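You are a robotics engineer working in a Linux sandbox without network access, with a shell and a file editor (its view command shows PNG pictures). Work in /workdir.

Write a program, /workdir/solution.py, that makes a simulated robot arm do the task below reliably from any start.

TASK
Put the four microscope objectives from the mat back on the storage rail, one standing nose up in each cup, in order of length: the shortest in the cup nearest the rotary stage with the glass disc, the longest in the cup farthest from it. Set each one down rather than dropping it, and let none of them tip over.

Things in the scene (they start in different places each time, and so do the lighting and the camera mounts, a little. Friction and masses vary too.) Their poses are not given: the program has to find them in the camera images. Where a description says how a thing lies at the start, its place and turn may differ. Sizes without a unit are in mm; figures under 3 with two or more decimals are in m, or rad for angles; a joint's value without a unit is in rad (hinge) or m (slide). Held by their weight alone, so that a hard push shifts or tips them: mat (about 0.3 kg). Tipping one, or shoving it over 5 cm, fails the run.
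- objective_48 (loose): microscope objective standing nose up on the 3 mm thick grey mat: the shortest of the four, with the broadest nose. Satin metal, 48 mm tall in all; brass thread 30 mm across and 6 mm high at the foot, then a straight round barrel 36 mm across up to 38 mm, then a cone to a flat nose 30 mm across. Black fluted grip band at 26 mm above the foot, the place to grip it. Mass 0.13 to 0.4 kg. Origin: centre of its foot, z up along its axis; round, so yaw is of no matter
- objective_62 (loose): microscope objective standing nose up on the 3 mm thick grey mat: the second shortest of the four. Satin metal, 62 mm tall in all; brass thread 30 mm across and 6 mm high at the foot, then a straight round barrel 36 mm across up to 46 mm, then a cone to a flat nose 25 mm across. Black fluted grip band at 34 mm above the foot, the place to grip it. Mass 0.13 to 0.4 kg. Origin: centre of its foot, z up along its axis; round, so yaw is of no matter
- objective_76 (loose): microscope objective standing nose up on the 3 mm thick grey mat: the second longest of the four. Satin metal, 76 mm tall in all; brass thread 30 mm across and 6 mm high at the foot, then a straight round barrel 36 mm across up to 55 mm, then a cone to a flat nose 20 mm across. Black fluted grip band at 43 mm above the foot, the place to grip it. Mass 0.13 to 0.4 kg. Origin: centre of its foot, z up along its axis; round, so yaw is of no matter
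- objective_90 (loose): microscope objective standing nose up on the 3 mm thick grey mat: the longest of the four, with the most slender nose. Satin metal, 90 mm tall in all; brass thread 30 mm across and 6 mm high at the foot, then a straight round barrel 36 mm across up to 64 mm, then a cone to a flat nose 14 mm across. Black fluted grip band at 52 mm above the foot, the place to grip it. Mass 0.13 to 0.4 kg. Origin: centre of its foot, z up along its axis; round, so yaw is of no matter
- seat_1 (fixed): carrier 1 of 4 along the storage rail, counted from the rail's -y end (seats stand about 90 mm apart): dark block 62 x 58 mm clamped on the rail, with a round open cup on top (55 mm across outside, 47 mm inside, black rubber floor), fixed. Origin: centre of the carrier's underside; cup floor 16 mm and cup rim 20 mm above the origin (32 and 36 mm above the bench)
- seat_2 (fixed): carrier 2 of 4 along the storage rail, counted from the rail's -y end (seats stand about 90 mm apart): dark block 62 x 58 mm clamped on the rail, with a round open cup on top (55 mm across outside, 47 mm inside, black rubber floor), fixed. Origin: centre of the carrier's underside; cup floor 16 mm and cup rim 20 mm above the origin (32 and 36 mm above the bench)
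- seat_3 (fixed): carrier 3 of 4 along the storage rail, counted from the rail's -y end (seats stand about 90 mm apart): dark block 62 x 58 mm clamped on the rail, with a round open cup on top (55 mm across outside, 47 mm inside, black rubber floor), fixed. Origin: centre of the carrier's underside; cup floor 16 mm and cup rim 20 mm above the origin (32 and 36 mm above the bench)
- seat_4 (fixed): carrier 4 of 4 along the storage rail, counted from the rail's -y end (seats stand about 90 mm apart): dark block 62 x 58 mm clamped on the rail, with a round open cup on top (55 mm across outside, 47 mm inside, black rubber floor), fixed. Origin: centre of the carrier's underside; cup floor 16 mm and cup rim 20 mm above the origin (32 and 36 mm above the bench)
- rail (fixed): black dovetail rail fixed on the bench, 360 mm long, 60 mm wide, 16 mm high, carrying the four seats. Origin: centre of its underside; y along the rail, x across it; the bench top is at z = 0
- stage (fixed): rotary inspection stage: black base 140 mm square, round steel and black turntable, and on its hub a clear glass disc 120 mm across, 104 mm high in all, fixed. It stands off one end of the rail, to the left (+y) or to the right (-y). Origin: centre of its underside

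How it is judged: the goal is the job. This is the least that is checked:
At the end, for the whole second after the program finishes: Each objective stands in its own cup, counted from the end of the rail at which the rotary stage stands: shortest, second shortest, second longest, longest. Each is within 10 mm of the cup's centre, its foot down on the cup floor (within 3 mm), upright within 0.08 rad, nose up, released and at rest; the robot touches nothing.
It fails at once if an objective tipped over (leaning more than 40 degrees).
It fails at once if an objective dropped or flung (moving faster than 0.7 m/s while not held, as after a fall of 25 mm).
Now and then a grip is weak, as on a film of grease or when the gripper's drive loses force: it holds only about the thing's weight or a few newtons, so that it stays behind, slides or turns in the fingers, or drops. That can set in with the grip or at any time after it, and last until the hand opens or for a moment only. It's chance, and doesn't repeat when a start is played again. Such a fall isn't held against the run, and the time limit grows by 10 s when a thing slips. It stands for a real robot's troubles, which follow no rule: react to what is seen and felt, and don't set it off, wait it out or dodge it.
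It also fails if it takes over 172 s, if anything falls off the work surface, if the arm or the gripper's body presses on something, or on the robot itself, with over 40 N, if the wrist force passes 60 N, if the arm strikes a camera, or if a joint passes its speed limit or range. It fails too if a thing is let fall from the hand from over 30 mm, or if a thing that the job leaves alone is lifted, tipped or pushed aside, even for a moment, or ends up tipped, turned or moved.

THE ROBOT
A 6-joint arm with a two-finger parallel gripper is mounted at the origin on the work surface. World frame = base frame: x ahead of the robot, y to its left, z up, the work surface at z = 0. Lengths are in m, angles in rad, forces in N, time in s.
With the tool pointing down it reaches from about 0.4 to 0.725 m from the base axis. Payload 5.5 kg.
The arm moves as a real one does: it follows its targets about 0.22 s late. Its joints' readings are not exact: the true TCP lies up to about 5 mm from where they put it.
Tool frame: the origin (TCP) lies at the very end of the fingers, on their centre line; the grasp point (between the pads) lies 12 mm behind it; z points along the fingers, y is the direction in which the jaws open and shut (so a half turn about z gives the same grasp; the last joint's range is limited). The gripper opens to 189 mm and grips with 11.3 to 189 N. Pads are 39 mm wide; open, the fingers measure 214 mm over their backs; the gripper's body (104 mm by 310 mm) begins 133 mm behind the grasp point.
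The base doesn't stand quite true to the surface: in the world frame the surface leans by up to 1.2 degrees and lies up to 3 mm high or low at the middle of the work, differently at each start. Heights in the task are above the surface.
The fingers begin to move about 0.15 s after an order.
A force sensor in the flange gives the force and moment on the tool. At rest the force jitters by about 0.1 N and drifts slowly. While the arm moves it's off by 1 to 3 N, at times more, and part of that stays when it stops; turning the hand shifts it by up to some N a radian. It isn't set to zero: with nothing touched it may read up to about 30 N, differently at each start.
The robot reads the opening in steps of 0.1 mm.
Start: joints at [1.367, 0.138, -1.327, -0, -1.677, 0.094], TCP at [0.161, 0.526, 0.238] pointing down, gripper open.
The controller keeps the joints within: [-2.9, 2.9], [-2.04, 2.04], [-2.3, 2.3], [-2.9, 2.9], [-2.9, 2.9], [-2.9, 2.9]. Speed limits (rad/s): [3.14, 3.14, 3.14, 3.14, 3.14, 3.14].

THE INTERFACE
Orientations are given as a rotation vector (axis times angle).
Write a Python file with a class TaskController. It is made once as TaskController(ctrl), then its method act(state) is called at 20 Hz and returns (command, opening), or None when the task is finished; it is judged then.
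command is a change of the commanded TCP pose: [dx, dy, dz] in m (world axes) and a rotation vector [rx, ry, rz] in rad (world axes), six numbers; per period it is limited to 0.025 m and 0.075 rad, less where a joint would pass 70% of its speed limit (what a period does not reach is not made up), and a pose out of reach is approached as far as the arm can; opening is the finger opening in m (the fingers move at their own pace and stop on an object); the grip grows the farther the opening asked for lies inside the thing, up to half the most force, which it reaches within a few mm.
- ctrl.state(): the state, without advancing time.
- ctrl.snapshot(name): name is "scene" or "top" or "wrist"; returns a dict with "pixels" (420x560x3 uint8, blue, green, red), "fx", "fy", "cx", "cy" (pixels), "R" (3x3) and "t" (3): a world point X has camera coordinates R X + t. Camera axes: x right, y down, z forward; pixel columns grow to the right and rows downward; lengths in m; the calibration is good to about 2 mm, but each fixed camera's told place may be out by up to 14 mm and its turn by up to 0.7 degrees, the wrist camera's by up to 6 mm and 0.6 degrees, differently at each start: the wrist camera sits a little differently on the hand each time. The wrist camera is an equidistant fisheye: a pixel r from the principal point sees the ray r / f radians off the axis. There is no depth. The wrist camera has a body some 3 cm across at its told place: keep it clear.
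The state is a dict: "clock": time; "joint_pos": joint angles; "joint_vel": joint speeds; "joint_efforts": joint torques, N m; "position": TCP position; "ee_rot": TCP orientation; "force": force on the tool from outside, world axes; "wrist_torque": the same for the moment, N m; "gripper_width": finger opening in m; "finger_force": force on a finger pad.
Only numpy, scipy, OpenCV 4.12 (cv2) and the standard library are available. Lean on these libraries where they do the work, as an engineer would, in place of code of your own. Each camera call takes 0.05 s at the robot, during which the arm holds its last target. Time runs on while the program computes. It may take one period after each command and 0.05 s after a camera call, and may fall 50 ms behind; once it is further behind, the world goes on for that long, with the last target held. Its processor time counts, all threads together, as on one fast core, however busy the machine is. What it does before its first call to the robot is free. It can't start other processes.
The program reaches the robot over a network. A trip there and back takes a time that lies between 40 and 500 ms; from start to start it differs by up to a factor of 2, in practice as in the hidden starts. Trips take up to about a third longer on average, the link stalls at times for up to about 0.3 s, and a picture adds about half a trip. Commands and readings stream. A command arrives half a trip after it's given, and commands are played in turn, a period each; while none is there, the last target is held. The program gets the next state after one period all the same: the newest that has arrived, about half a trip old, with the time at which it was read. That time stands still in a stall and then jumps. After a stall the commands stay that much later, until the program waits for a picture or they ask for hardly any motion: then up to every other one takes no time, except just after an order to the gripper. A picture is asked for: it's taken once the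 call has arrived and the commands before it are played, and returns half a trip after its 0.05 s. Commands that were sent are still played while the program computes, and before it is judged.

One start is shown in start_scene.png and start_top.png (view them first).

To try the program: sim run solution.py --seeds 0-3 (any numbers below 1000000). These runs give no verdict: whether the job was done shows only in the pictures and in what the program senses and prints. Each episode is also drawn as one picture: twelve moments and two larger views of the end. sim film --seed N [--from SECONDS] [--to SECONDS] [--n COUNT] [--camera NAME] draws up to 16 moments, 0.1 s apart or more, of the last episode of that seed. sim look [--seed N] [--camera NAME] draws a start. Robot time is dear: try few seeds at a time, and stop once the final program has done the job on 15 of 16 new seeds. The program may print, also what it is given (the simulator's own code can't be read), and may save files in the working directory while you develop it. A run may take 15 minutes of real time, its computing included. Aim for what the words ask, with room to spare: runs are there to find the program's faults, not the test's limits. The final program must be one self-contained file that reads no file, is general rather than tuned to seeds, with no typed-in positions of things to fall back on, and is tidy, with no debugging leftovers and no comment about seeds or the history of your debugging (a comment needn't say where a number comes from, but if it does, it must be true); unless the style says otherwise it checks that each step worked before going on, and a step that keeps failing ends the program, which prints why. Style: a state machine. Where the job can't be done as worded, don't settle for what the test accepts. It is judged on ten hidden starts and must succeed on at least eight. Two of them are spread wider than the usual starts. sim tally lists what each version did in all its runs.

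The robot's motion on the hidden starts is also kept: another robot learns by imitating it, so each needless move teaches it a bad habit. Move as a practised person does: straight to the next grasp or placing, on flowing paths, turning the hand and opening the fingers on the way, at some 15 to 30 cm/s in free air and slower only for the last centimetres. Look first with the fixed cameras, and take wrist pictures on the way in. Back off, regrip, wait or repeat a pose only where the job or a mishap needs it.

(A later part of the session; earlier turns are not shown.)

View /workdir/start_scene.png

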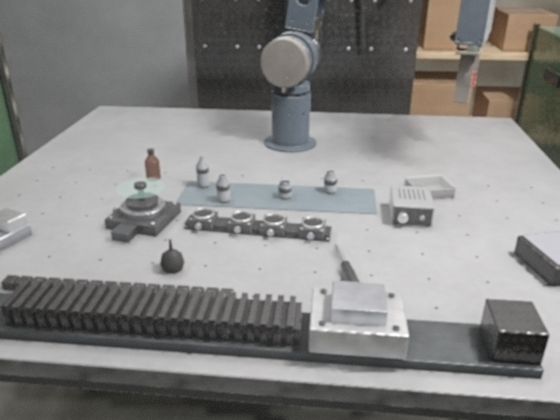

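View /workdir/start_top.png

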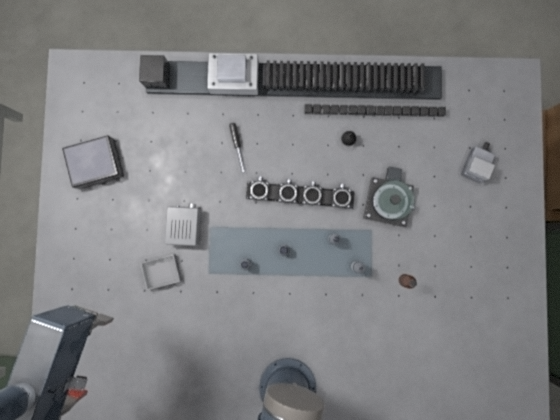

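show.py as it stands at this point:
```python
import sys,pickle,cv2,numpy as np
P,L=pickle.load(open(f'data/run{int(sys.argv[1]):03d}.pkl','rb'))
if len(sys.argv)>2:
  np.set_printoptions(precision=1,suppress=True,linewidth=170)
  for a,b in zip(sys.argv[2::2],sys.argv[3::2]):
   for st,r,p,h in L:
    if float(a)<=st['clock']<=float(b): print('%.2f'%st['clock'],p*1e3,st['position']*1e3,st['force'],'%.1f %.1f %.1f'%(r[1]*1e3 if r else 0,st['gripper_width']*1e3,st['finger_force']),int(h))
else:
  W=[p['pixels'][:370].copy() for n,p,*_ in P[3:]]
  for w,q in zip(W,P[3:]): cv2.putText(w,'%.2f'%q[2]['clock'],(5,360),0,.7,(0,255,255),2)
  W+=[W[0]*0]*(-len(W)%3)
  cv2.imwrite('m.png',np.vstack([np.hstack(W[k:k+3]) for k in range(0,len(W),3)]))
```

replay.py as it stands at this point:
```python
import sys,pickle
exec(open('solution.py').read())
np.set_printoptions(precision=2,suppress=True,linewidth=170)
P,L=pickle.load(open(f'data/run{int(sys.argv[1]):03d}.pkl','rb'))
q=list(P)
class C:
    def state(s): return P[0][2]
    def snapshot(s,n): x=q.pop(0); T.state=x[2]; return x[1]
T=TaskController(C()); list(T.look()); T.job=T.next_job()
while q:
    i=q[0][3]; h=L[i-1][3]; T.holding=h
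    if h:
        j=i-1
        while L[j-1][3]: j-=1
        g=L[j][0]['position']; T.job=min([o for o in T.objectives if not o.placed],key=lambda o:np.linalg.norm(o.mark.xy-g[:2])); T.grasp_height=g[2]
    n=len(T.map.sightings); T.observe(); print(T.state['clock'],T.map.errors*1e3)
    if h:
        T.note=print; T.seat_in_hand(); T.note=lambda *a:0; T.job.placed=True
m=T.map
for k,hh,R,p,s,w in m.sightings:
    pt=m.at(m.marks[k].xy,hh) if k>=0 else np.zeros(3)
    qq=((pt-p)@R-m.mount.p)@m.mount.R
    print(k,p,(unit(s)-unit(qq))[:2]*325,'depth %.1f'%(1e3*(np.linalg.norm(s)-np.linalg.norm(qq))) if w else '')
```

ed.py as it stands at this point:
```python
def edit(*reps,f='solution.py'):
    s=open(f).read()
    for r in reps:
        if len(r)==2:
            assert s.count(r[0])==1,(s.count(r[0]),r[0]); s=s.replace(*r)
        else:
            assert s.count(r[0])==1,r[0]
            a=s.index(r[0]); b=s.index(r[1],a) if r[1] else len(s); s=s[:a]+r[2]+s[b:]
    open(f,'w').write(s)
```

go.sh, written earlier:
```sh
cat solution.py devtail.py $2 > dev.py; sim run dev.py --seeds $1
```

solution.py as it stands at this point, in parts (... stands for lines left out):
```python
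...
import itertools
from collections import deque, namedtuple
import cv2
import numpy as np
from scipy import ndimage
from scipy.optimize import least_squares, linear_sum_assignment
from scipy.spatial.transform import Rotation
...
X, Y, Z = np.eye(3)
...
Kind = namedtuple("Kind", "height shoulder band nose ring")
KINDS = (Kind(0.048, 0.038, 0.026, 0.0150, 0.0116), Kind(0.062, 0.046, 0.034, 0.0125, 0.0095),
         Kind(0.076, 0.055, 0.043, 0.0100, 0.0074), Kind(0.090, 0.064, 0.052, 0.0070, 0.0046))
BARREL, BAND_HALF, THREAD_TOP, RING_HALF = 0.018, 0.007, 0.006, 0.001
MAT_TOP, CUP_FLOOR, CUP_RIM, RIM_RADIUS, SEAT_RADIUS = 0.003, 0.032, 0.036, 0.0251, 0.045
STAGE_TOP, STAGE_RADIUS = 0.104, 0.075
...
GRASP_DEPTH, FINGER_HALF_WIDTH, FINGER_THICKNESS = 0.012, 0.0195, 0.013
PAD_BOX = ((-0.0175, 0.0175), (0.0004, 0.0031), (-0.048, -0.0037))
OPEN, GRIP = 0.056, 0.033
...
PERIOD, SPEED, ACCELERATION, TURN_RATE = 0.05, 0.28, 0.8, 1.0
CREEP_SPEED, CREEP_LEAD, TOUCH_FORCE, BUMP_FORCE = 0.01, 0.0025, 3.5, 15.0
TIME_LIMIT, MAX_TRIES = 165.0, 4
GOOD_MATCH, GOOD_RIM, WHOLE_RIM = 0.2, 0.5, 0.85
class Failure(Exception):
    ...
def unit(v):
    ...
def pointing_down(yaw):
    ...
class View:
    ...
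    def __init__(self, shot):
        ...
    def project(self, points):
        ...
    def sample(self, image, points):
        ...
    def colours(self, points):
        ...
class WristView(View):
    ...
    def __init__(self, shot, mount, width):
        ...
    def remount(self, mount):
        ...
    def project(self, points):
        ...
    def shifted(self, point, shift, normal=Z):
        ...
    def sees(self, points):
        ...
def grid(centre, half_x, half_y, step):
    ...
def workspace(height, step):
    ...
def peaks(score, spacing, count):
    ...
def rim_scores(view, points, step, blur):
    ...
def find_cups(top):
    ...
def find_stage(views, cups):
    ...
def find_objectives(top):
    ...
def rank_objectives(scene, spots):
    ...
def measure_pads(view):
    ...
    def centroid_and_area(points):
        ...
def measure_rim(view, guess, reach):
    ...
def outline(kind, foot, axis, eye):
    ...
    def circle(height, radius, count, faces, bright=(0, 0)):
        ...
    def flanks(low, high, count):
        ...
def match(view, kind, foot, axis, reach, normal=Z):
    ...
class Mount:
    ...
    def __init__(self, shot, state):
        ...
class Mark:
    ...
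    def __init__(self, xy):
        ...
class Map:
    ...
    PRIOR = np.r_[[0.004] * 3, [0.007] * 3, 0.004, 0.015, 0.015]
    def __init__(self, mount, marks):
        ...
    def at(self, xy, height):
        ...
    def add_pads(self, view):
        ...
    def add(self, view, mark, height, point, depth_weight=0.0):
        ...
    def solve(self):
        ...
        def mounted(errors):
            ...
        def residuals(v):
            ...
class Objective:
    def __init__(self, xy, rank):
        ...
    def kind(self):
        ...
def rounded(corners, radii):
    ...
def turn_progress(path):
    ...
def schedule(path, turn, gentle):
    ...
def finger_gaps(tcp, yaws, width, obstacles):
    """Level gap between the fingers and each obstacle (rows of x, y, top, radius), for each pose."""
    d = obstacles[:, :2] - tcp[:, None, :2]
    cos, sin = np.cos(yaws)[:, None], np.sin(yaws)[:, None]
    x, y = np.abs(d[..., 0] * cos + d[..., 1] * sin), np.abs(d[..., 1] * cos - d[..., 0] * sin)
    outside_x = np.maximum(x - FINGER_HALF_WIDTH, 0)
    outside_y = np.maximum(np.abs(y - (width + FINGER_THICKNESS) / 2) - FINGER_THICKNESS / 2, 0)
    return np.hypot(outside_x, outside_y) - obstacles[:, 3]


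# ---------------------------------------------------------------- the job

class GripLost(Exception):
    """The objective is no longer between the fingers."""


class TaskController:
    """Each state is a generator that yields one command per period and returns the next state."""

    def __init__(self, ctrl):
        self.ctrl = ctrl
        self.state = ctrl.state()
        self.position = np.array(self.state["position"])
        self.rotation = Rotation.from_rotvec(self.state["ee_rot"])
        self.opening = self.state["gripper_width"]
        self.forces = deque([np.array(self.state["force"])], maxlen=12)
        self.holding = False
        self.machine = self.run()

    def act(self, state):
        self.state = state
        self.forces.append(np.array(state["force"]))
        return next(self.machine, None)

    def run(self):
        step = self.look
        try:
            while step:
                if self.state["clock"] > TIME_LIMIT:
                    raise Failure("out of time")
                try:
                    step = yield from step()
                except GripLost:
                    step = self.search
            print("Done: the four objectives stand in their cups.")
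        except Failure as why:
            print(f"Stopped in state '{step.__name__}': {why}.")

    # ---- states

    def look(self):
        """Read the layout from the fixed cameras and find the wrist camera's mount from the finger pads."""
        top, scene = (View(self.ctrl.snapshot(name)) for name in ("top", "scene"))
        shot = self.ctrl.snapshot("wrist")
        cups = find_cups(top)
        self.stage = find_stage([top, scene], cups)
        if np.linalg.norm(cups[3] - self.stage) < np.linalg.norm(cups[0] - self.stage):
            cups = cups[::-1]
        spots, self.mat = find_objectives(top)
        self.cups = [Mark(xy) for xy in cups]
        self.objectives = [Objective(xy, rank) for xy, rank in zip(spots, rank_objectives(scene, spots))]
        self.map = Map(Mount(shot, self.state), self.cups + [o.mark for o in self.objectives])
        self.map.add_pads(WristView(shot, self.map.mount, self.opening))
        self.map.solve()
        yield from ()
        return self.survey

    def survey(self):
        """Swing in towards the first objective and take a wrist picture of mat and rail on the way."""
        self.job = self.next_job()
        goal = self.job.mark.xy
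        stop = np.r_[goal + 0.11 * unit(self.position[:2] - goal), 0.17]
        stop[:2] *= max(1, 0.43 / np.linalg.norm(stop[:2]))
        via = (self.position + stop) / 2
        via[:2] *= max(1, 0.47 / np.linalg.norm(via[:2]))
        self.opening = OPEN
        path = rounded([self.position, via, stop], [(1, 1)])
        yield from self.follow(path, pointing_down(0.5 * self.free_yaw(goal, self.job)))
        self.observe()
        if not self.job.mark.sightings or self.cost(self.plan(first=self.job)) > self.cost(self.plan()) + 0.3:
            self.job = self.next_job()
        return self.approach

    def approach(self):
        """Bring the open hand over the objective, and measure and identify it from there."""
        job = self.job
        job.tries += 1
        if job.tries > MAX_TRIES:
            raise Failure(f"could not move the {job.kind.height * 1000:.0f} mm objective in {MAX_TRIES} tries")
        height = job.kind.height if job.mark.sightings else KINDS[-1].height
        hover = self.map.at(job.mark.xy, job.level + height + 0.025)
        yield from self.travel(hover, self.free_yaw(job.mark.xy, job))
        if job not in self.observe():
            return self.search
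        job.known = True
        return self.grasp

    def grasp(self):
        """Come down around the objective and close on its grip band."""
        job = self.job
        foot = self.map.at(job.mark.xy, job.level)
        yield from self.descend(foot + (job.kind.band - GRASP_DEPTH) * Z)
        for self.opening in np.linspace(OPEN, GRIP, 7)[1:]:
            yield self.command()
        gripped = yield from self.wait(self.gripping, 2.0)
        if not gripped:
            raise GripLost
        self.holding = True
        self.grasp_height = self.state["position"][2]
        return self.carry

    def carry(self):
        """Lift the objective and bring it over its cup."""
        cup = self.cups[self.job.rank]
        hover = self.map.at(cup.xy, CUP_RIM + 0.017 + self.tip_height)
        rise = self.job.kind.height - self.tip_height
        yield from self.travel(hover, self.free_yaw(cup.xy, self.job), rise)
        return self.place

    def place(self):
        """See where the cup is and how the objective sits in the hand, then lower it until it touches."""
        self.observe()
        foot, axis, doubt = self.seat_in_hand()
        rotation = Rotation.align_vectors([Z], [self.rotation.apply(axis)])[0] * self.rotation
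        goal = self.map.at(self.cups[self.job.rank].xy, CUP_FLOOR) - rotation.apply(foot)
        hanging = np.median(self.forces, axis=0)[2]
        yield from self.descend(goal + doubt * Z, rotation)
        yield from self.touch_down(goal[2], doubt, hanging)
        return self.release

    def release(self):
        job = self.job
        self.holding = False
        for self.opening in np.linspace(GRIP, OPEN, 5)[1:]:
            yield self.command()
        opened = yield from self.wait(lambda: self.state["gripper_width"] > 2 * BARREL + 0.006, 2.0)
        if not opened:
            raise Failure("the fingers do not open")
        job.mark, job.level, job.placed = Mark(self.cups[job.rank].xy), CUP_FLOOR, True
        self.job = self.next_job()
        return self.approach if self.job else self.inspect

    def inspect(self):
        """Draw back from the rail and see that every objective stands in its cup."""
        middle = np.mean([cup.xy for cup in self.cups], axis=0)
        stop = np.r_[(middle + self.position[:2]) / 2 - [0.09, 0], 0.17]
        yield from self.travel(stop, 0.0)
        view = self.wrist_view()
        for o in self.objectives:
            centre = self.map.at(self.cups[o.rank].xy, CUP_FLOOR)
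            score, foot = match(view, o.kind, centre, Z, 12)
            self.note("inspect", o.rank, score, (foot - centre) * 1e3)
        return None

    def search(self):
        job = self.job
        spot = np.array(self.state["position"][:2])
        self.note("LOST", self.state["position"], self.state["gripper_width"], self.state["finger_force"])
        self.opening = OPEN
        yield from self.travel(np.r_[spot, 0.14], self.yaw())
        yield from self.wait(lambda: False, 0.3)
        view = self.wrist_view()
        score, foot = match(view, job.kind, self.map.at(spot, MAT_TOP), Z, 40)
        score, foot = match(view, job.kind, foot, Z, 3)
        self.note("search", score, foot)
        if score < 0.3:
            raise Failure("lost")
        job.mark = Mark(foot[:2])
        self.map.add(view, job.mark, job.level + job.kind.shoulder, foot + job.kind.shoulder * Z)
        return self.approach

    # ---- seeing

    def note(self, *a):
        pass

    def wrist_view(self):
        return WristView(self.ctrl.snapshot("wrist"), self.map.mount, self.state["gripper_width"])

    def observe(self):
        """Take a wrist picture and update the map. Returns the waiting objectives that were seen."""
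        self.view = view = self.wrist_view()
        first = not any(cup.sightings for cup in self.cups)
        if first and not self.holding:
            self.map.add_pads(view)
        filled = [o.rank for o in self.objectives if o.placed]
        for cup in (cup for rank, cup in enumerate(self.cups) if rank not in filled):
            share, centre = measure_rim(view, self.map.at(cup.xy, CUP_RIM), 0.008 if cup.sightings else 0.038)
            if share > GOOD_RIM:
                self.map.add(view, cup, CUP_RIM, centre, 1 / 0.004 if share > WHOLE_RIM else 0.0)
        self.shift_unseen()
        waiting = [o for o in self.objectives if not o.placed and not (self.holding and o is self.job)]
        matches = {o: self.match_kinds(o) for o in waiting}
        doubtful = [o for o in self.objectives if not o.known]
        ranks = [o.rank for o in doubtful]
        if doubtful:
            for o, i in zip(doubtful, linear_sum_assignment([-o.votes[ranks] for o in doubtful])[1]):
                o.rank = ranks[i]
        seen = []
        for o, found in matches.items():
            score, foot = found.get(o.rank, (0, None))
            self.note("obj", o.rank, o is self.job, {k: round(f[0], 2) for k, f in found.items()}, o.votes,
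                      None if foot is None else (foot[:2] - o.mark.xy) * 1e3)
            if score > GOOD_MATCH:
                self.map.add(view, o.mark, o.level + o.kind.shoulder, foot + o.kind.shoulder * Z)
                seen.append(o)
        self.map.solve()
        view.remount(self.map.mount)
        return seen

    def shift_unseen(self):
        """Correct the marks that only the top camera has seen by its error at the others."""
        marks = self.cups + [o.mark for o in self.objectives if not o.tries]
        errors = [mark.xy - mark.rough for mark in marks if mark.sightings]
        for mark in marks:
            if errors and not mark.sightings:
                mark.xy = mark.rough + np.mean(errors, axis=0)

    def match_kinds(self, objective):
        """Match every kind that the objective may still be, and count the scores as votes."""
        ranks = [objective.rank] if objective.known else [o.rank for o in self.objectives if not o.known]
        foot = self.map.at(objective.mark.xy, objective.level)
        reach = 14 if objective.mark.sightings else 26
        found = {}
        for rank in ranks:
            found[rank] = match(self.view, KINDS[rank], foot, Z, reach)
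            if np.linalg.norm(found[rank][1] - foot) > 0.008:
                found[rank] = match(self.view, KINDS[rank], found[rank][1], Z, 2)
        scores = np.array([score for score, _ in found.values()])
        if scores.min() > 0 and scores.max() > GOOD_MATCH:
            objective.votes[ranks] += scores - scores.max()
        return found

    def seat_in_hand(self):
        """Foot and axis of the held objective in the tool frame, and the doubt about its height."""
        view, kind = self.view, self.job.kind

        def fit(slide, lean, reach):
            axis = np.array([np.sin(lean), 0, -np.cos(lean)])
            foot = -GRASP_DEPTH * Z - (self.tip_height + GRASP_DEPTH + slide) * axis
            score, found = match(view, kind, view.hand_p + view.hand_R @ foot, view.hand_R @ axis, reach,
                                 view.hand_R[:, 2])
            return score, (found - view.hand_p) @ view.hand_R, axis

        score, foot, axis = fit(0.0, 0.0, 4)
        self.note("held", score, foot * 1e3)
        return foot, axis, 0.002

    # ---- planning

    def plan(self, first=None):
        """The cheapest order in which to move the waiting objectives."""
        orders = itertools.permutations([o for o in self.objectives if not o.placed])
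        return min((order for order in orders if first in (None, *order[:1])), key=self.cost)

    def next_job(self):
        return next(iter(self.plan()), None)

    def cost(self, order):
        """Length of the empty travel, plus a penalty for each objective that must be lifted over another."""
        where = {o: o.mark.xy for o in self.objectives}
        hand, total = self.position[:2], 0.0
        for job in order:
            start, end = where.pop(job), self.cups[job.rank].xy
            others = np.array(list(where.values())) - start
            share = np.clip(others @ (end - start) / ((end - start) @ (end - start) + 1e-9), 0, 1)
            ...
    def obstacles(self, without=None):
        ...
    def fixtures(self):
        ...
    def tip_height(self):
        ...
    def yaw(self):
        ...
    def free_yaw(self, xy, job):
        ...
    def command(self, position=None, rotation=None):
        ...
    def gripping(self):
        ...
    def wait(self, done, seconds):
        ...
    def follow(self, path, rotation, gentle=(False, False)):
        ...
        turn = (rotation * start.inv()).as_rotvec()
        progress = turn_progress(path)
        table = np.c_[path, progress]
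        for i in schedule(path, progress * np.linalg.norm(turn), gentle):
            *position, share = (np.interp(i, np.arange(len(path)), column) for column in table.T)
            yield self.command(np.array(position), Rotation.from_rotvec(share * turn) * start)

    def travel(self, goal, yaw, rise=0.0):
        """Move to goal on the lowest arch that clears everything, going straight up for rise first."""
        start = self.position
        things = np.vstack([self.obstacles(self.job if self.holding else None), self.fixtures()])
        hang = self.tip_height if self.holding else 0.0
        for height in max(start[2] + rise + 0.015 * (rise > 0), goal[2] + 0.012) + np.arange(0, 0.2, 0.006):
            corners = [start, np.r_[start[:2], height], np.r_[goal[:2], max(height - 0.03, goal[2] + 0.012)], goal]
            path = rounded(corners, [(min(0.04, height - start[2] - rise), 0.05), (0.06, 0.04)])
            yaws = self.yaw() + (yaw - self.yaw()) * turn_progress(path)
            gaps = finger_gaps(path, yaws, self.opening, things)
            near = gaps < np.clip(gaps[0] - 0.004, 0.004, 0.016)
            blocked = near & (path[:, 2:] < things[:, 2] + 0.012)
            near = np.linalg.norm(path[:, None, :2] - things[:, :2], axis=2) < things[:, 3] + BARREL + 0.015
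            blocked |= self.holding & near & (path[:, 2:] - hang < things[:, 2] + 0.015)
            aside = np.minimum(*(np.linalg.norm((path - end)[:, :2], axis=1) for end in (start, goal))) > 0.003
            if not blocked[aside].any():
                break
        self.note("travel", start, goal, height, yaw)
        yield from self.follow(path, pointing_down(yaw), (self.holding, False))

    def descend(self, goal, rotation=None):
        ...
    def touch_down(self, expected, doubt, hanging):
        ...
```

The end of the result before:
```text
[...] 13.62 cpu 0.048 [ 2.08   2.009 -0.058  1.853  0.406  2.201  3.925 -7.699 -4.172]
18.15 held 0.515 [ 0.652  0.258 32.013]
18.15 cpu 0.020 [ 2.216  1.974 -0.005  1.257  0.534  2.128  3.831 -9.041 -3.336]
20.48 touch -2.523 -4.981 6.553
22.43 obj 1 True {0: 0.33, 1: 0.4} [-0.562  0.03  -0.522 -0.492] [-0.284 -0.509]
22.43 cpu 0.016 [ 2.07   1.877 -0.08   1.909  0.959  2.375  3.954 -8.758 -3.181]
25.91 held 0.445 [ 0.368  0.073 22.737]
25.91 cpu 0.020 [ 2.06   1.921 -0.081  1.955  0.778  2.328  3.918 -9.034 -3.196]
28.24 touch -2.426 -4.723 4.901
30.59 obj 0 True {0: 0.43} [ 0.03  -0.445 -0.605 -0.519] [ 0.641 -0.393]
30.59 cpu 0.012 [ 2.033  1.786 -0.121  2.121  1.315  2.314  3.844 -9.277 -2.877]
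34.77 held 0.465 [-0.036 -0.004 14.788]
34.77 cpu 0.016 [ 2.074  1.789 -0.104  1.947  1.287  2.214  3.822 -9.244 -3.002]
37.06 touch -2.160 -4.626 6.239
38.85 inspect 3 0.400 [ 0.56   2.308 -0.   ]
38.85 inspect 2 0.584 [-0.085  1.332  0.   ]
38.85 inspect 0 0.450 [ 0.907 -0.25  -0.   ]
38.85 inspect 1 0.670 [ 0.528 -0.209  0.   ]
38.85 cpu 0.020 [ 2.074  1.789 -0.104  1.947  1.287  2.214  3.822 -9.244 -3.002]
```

```bash
cd /workdir; cat data/run001.txt; python3 show.py 1 5.4 9.0; for i in 1 2 3 4; do python3 replay.py $i | grep depth | awk '{printf "%s ", $NF}'; echo; done; python3 show.py 4; cp m.png m2.png; python3 show.py 1
```

View /workdir/m.png

View /workdir/m2.png

```text
0.00 cpu 0.097 [ 3.051 -2.988 -1.238  1.672 -3.288 -3.166  0.     0.     0.   ]
2.55 obj 3 True {3: 0.46, 1: 0.23, 2: 0.23, 0: 0.32} [-0.145 -0.234 -0.233  0.03 ] [1.958 1.966]
2.55 obj 1 False {3: 0.0, 1: 0.0, 2: 0.0, 0: 0.0} [0.   0.03 0.   0.  ] [0. 0.]
2.55 obj 2 False {3: 0.26, 1: 0.19, 2: 0.44, 0: 0.22} [-0.22  -0.254  0.03  -0.176] [ -2.564 -13.107]
2.55 obj 0 False {3: 0.0, 1: 0.0, 2: 0.0, 0: 0.0} [0.03 0.   0.   0.  ] [0. 0.]
2.55 travel [0.339 0.318 0.17 ] [0.397 0.236 0.119] 0.170 0.000
2.55 cpu 0.083 [ 3.187 -2.48  -1.152  0.819 -4.919 -3.459  1.399  1.281 -0.094]
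3.62 obj 3 True {3: 0.5, 1: 0.19, 2: 0.24, 0: 0.2} [-0.451 -0.543 -0.499  0.03 ] [-0.346  1.279]
3.62 obj 1 False {3: 0.0, 1: 0.0, 2: 0.0, 0: 0.0} [0.   0.03 0.   0.  ] [0. 0.]
3.62 obj 2 False {3: 0.22, 1: 0.24, 2: 0.43, 0: 0.23} [-0.425 -0.444  0.03  -0.388] [0.553 1.126]
3.62 obj 0 False {3: 0.0, 1: 0.0, 2: 0.0, 0: 0.0} [0.03 0.   0.   0.  ] [  1.096 -10.146]
3.62 cpu 0.052 [ 2.919 -2.537 -1.259  2.093 -5.007 -5.416  2.353 -1.868  5.585]
5.31 travel [0.398 0.237 0.047] [ 0.598 -0.078  0.096] 0.111 0.000
5.72 WEAK 35.194 [0.398 0.237 0.048]
7.51 obj 1 False {1: 0.0, 2: 0.0, 0: 0.0} [0.   0.03 0.   0.  ] [0. 0.]
7.51 obj 2 False {1: 0.0, 2: 0.0, 0: 0.0} [-0.425 -0.444  0.03  -0.388] [0. 0.]
7.51 obj 0 False {1: 0.0, 2: 0.0, 0: 0.0} [0.03 0.   0.   0.  ] [0. 0.]
7.51 held 0.393 [ 2.39   0.099 40.279]
7.51 cpu 0.032 [ 2.922 -2.967 -1.284  2.138 -3.486 -6.306  2.481 -0.372  8.26 ]
8.69 touch 3.274 -0.500 19.943
9.20 travel [ 0.596 -0.079  0.077] [ 0.495 -0.152  0.119] 0.155 0.000
10.35 obj 1 False {1: 0.0, 2: 0.0, 0: 0.0} [0.   0.03 0.   0.  ] [0. 0.]
10.35 obj 2 False {1: 0.27, 2: 0.33, 0: 0.19} [-0.57  -0.506  0.03  -0.388] [ 0.004 -0.491]
10.35 obj 0 True {1: 0.27, 2: 0.23, 0: 0.52} [ 0.03  -0.249 -0.292  0.   ] [-12.327 -16.684]
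10.35 cpu 0.047 [ 2.975 -2.772 -1.262  1.905 -4.201 -6.052  2.257  0.187  7.66 ]
12.24 travel [ 0.483 -0.169  0.018] [0.653 0.187 0.071] 0.083 0.000
14.43 obj 1 False {1: 0.0, 2: 0.0} [0.   0.03 0.   0.  ] [0. 0.]
14.43 obj 2 False {1: 0.0, 2: 0.0} [-0.57  -0.506  0.03  -0.388] [0. 0.]
14.43 held 0.320 [ 0.465  0.312 15.411]
14.43 cpu 0.024 [ 3.161 -2.86  -1.171  1.061 -3.989 -6.797  2.235  1.351 10.392]
15.97 touch 0.079 -2.380 5.774
16.48 travel [0.651 0.187 0.052] [ 0.424 -0.226  0.118] 0.130 0.000
18.82 obj 1 True {1: 0.0, 2: 0.0} [0.   0.03 0.   0.  ] [-14.575 -13.972]
18.82 obj 2 False {1: 0.26, 2: 0.37} [-0.57  -0.612  0.03  -0.388] [-0.302  0.393]
18.82 LOST [ 0.47  -0.149  0.136] 0.056 0.000
18.82 travel [ 0.424 -0.226  0.118] [ 0.47  -0.149  0.14 ] 0.152 0.000
18.82 cpu 0.032 [ 3.178 -2.886 -1.16   0.976 -3.888 -6.795  2.296  0.693 10.183]
20.34 search -0.016 [ 0.424 -0.169  0.004]
20.34 cpu 0.008 [ 3.178 -2.886 -1.16   0.976 -3.888 -6.795  2.296  0.693 10.183]
5.41 [397.9 237.2  50.9] [398.3 237.1  47.6] [-2.2 -3.9 -2.7] 33.0 35.0 84.1 1
5.46 [397.9 237.2  53.5] [398.3 237.1  47.6] [-2.1 -4.  -2.9] 33.0 35.0 84.4 1
5.51 [397.9 237.2  56.7] [398.3 237.1  47.6] [-2.4 -4.2 -2.7] 33.0 35.0 84.4 1
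5.56 [397.9 237.2  60.9] [398.3 237.1  47.6] [-2.3 -4.  -2.6] 33.0 35.0 84.4 1
5.61 [397.9 237.2  66.3] [398.3 237.1  47.6] [-2.2 -4.2 -2.9] 33.0 35.0 84.4 1
5.67 [397.9 237.2  73.2] [398.3 237.1  47.6] [-2.3 -4.3 -2.8] 33.0 35.0 84.4 1
5.72 [397.9 237.2  81.9] [398.3 237.1  47.6] [-1.4 -3.2 -9.4] 33.0 35.4 35.2 1
5.75 [397.9 237.2  90.3] [398.2 237.   47.6] [-0.4 -2.4 -9.2] 33.0 35.5 26.4 1
5.81 [397.9 237.2  96.7] [396.6 235.8  47.6] [ -0.5  -1.7 -10.7] 33.0 35.5 24.1 1
5.85 [398.9 235.6 101.3] [395.  234.6  48.3] [ -3.3  -4.5 -13.1] 33.0 35.5 24.0 1
5.91 [401.6 231.3 105.1] [394.3 234.1  51.7] [ -2.6  -4.4 -12.2] 33.0 35.5 23.9 1
5.96 [405.8 224.7 107.8] [394.8 234.5  56.6] [ -3.1  -2.8 -14.7] 33.0 35.0 72.2 1
6.01 [411.2 216.2 109.5] [395.6 235.1  62.8] [ -2.3  -3.3 -14.1] 33.0 34.9 81.1 1
6.06 [417.8 205.9 110.4] [396.3 235.6  69.9] [ -2.7  -3.2 -11.3] 33.0 34.9 81.5 1
6.11 [425.1 194.3 110.6] [397.  236.1  77.2] [ -2.1  -3.  -11.6] 33.0 34.9 81.5 1
6.16 [432.6 182.5 110.5] [397.5 236.5  84.2] [ -2.2  -1.8 -11.1] 33.0 34.9 81.5 1
6.21 [440.  170.8 110.3] [398.4 236.1  90.5] [ -3.6  -0.6 -11.3] 33.0 34.9 81.5 1
6.27 [447.4 159.1 110.2] [400.5 233.5  96.6] [ -3.5  -2.3 -11. ] 33.0 34.9 81.5 1
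6.31 [454.9 147.3 110.1] [402.8 230.1 100.1] [ -3.6   0.2 -11.2] 33.0 34.9 81.5 1
6.36 [462.3 135.6 109.9] [406.6 224.4 103.5] [ -4.3   0.6 -11.4] 33.0 34.9 81.5 1
6.42 [469.7 123.8 109.8] [412.4 215.9 106.7] [ -3.7  -1.2 -12.3] 33.0 34.9 81.5 1
6.47 [477.2 112.1 109.7] [418.4 207.3 109.3] [ -2.2  -0.1 -10. ] 33.0 34.9 81.5 1
6.52 [484.6 100.4 109.5] [425.  197.8 110.9] [ -2.1  -2.5 -10.9] 33.0 34.9 81.5 1
6.56 [492.1  88.6 109.4] [430.7 189.2 111.7] [ -1.   -2.5 -12.3] 33.0 34.9 81.5 1
6.61 [499.5  76.9 109.3] [437.6 178.5 112.2] [ -2.7  -3.2 -13.2] 33.0 34.9 81.5 1
6.66 [506.9  65.2 109.1] [444.7 167.4 112.5] [ -3.6  -3.9 -13.1] 33.0 34.9 81.5 1
6.71 [514.4  53.4 109. ] [451.9 156.  112.6] [ -0.4  -1.8 -13.3] 33.0 34.9 81.5 1
6.76 [521.8  41.7 108.9] [459.2 144.5 112.7] [ -0.5  -2.3 -11.9] 33.0 34.9 81.5 1
6.81 [529.2  29.9 108.7] [466.4 132.9 112.7] [  0.2  -1.6 -10.2] 33.0 34.9 81.5 1
6.86 [536.7  18.2 108.6] [473.6 121.2 112.6] [ -1.2  -2.4 -11.1] 33.0 34.9 81.5 1
6.91 [544.1   6.5 108.5] [480.9 109.6 112.6] [ -3.3  -2.3 -10.5] 33.0 34.9 81.5 1
6.96 [551.5  -5.3 108.3] [488.2  97.8 112.5] [ -1.8  -2.5 -11.5] 33.0 34.9 81.5 1
7.01 [559.  -17.  108.2] [495.6  86.2 112.4] [ -1.4  -2.7 -11.7] 33.0 34.9 81.5 1
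7.06 [566.4 -28.7 108.1] [503.1  74.5 112.4] [ -2.1  -2.5 -12. ] 33.0 34.9 81.5 1
7.11 [573.9 -40.5 107.7] [510.7  62.8 112.3] [ -1.2  -2.2 -10.6] 33.0 34.9 81.5 1
7.16 [580.7 -51.3 106.9] [518.3  51.1 112.2] [ -1.2  -3.  -10.6] 33.0 34.9 81.5 1
7.22 [586.5 -60.4 105.7] [527.3  37.5 112.1] [ -1.5  -2.3 -12. ] 33.0 34.9 81.5 1
7.27 [591.1 -67.7 104. ] [534.7  25.7 112.1] [-2.3 -4.  -9.8] 33.0 34.9 81.5 1
7.31 [594.6 -73.2 101.8] [540.9  15.9 112. ] [ -2.3  -2.9 -11.3] 33.0 34.9 81.5 1
7.36 [596.8 -76.7  99. ] [548.3   4.1 111.9] [ -2.7  -2.  -11.1] 33.0 34.9 81.5 1
7.41 [597.5 -77.9  96.5] [555.7  -7.6 111.8] [ -2.3  -4.3 -12. ] 33.0 34.9 81.5 1
7.46 [597.6 -78.   95.5] [563.  -19.2 111.5] [ -1.3  -4.  -11.5] 33.0 34.9 81.5 1
7.51 [597.4 -78.   94.6] [570.  -30.2 111.1] [ -0.1  -4.  -12.3] 33.0 34.9 81.5 1
7.85 [597.  -78.2  92.1] [593.7 -73.4  99.7] [ -2.4  -4.5 -12.5] 33.0 34.9 81.5 1
7.91 [596.5 -78.4  88.2] [595.1 -75.1  98.4] [ -2.3  -3.9 -12. ] 33.0 34.9 81.5 1
7.95 [596.2 -78.5  84.6] [595.7 -76.   97.8] [ -2.4  -3.6 -11.8] 33.0 34.9 81.5 1
8.00 [596.1 -78.6  81.8] [596.3 -76.6  97.3] [ -1.8  -3.3 -11.5] 33.0 34.9 81.5 1
8.06 [596.1 -78.6  79.6] [596.8 -77.1  96.8] [ -2.   -2.7 -10.8] 33.0 34.9 81.5 1
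8.10 [596.1 -78.6  77.8] [597.1 -77.4  96.5] [ -2.3  -3.  -10.8] 33.0 34.9 81.5 1
8.15 [596.1 -78.6  76.7] [598.  -77.7  96.1] [ -2.8  -3.2 -11.3] 33.0 34.9 81.5 1
8.20 [596.1 -78.6  76. ] [599.6 -78.   95.8] [ -2.6  -3.  -11.3] 33.0 34.9 81.5 1
8.25 [596.1 -78.6  75.5] [601.2 -78.3  95. ] [-0.6 -2.7 -9.3] 33.0 34.9 81.5 1
8.30 [596.1 -78.6  75. ] [601.3 -78.5  92.7] [ -1.5  -2.4 -10.5] 33.0 34.9 81.5 1
8.35 [596.1 -78.6  74.5] [600.4 -78.6  89.7] [ -1.9  -2.7 -11.3] 33.0 34.9 81.5 1
8.40 [596.1 -78.6  74. ] [599.5 -78.7  86.6] [ -1.5  -2.9 -12. ] 33.0 34.9 81.5 1
8.45 [596.1 -78.6  73.5] [598.6 -78.7  83.9] [ -1.1  -3.8 -12.6] 33.0 34.9 81.5 1
8.51 [596.1 -78.6  73.5] [597.9 -78.8  81.4] [ -2.2  -3.4 -12.4] 33.0 34.9 81.5 1
8.56 [596.1 -78.6  73.5] [597.4 -78.8  79.7] [ -2.1  -3.2 -12.5] 33.0 34.9 81.5 1
8.61 [596.1 -78.6  73.5] [597.1 -78.8  78.4] [ -1.9  -3.4 -12.4] 33.0 34.9 81.5 1
8.65 [596.1 -78.6  73.5] [596.9 -78.8  77.5] [ -1.7  -3.5 -11.6] 33.0 34.9 81.5 1
8.69 [596.1 -78.6  77.2] [597.2 -78.9  77.2] [-2.4 -3.7  8.5] 33.0 34.9 81.6 1
8.75 [596.1 -78.6  77.2] [597.4 -78.9  77.2] [-5.3 -3.2 18.2] 38.8 34.9 81.6 0
8.80 [596.1 -78.6  77.2] [597.5 -78.9  77.2] [-6.7 -3.2 23.9] 44.5 34.9 81.6 0
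8.84 [596.1 -78.6  77.2] [597.6 -78.9  77.1] [-7.5 -3.1 27.7] 50.2 34.9 81.6 0
8.90 [596.1 -78.6  77.2] [597.6 -78.9  77.1] [-8.2 -2.8 30.4] 56.0 34.9 81.6 0
8.96 [596.1 -78.6  77.2] [597.6 -79.   77.1] [-8.4 -2.8 30.4] 56.0 34.9 81.6 0
9.00 [596.1 -78.6  77.2] [597.6 -79.   77.1] [-8.2 -2.9 30.2] 56.0 34.9 81.6 0
0.5 -0.2 -0.7 1.8 -0.6 -1.8 3.9 0.5 1.1 2.6 1.5 3.8 4.4 0.6 
-2.3 0.9 -0.7 -3.8 -1.2 -1.8 -2.7 -2.7 -0.4 -0.3 -0.1 -1.4 -3.2 -0.3 -0.0 0.3 1.5 0.4 0.1 
-1.4 -3.7 -2.0 -1.0 -3.3 -1.5 0.6 1.1 -2.4 -0.3 0.8 1.9 -1.3 1.8 
-0.7 1.5 -2.4 -1.6 0.1 2.2 -0.3 -0.9 0.1
```

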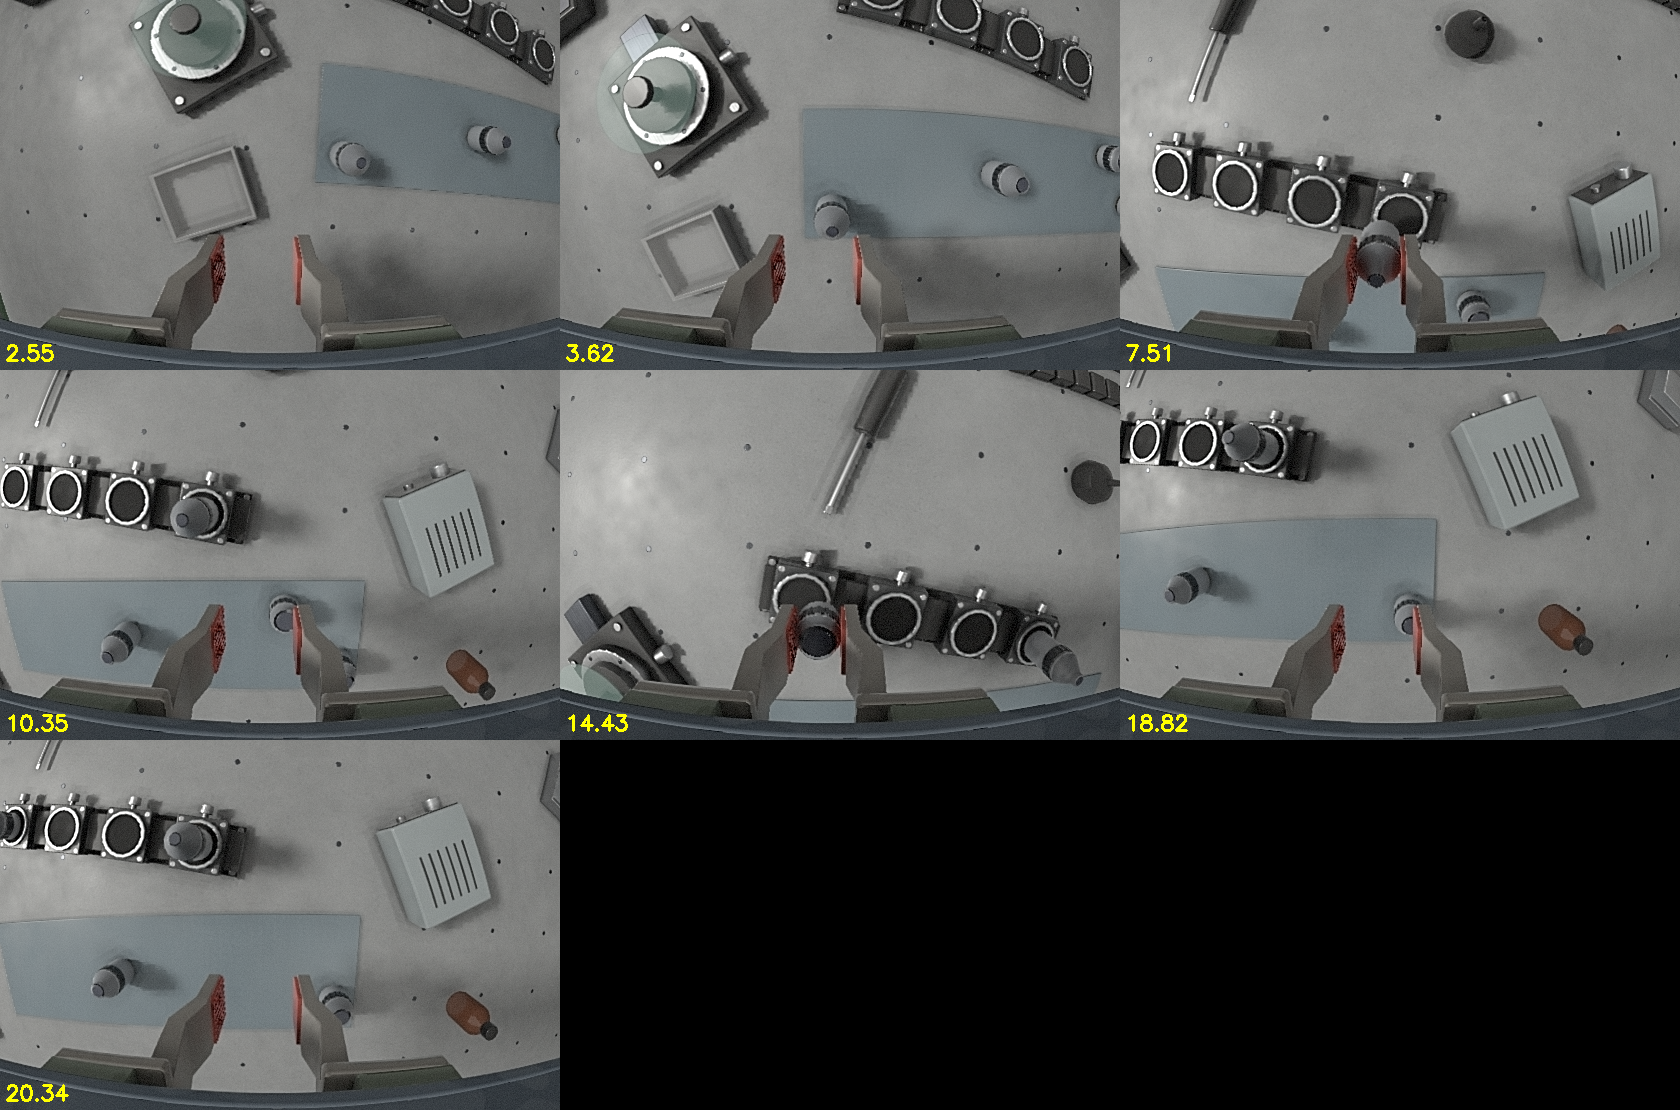

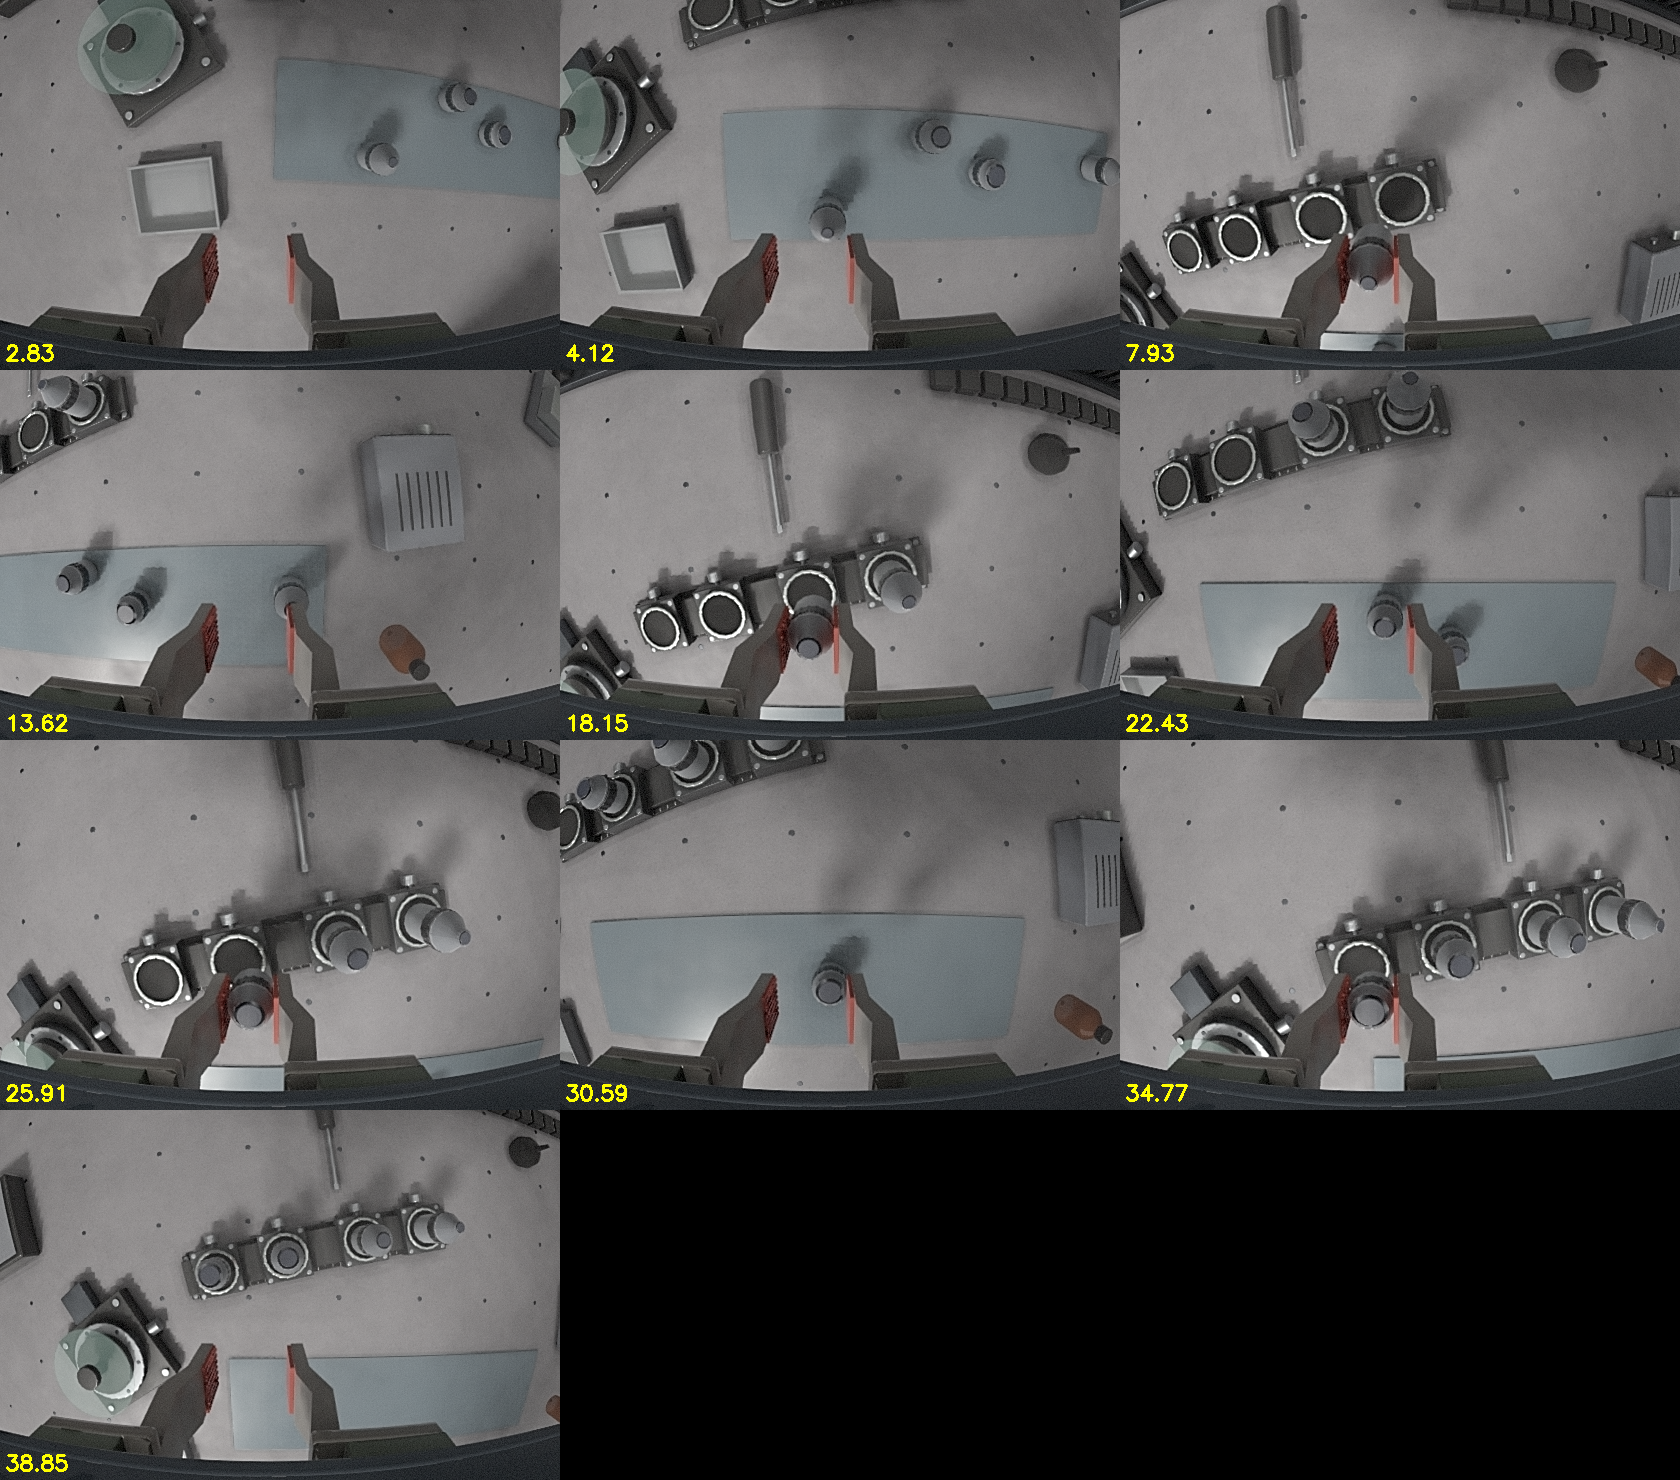

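```bash
cd /workdir; python3 - <<'E'
from ed import edit
edit(("        self.map.solve()\n        view.remount","        self.map.solve()\n        self.shift_unseen()\n        view.remount"),
("        height = job.kind.height if","        job.known = True",'''        height = job.kind.height + 0.012 if job.mark.sightings else KINDS[-1].height + 0.02
        yield from self.travel(self.map.at(job.mark.xy, job.level + height), self.free_yaw(job.mark.xy, job), sink=0.035)
        if job not in self.observe() and job not in self.observe():
            return self.search
'''),
("def travel(self, goal, yaw, rise=0.0):","def travel(self, goal, yaw, rise=0.0, sink=0.012):"),
("going straight up for rise first.","going straight up by rise and ending down by sink."),
("(rise > 0), goal[2] + 0.012)","(rise > 0), goal[2] + sink)"),
("max(height - 0.03, goal[2] + 0.012)]","max(height - 0.03, goal[2] + sink)]"),
("        self.holding = False\n        self.machine","        self.holding = False\n        self.touches = []\n        self.machine"),
("        self.observe()\n        foot, axis","        return self.release",'''        self.observe()
        job, cup = self.job, self.cups[self.job.rank]
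        foot, axis, slipped = self.seat_in_hand()
        rotation = Rotation.align_vectors([Z], [self.rotation.apply(axis)])[0] * self.rotation
        goal = self.map.at(cup.xy, CUP_FLOOR + self.floor_error()) - rotation.apply(foot)
        doubt = 0.005 if slipped else 0.002
        hanging = np.median(self.forces, axis=0)[2]
        yield from self.descend(goal + doubt * Z, rotation)
        felt = yield from self.touch_down(goal[2], doubt, hanging)
        if felt and not slipped:
            self.touches.append((job.mark, job.level, cup, self.position[2] - self.grasp_height))
'''),
("        score, foot, axis = fit(0.0, 0.0, 4)","    # ---- planning",'''        score, foot, axis = fit(0.0, 0.0, 4)
        self.note("held", score, foot * 1e3)
        if score > GOOD_MATCH and abs(foot[0]) < 0.0015:
            return np.array([foot[0], 0, self.tip_height]), axis, False
        poses = itertools.product(np.arange(-0.002, 0.025, 0.003), np.arange(-4, 5) * 0.08)
        fits = [(*fit(slide, lean, 1), lean) for slide, lean in poses]
        score, foot, axis, _ = max(fits, key=lambda f: f[0] - 0.1 * abs(f[3]))
        self.note("slipped", score, foot * 1e3, axis, self.tip_height)
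        return foot * [1, 0, 1], axis, True

    def floor_error(self):
        """How much higher than on the map the cup floors were felt to be so far."""
        errors = [rise - (self.map.at(cup.xy, CUP_FLOOR) - self.map.at(mark.xy, level))[2]
                  for mark, level, cup, rise in self.touches]
        return np.median(errors) if errors else -0.001

'''))
E
cat > inj1.py <<'E'

_B2 = TaskController
class TaskController(_B2):
    n = 0
    def command(s, *a):
        c, o = super().command(*a)
        if s.holding:
            s.n += 1
            if s.n >= 20: o = 0.042
        return c, o
    def search(s):
        spot = np.array(s.state["position"][:2]); s.note('LOST', spot)
        s.opening = OPEN
        yield from s.travel(np.r_[spot - [.03, 0], 0.16], 0.)
        for k in range(3):
            s.wrist_view(); yield from s.wait(lambda: False, 0.8)
        raise Failure('test')
E
sh go.sh 5-7 inj1.py; python3 - <<'E'
import pickle,cv2,numpy as np
cv2.imwrite('m.png',np.vstack([np.hstack([p[1]['pixels'][:370] for p in pickle.load(open(f'data/run00{i}.pkl','rb'))[0][-3:]]) for i in (5,6,7)]))
E
```

View /workdir/m.png

```text
seed 5: ran (12.87 s, 0.12 s of it while the program computed)
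  peaks (forces smoothed over 0.04 s; joint_speed as a share of its limit): {'wrist_N': 6.38, 'joint_speed': 0.29}
  printed:
    Stopped in state 'search': test.
    data/run007
seed 6: ran (12.31 s)
  peaks (forces smoothed over 0.04 s; joint_speed as a share of its limit): {'wrist_N': 4.98, 'joint_speed': 0.23}
  printed:
    Stopped in state 'search': test.
    data/run006
seed 7: ran (12.41 s, 0.06 s of it while the program computed)
  peaks (forces smoothed over 0.04 s; joint_speed as a share of its limit): {'wrist_N': 5.27, 'joint_speed': 0.21}
  printed:
    Stopped in state 'search': test.
    data/run005
seed 5 drawn, picture: /workdir/pics/film_16_5.png
seed 6 drawn, picture: /workdir/pics/film_16_6.png
seed 7 drawn, picture: /workdir/pics/film_16_7.png
3 run
```

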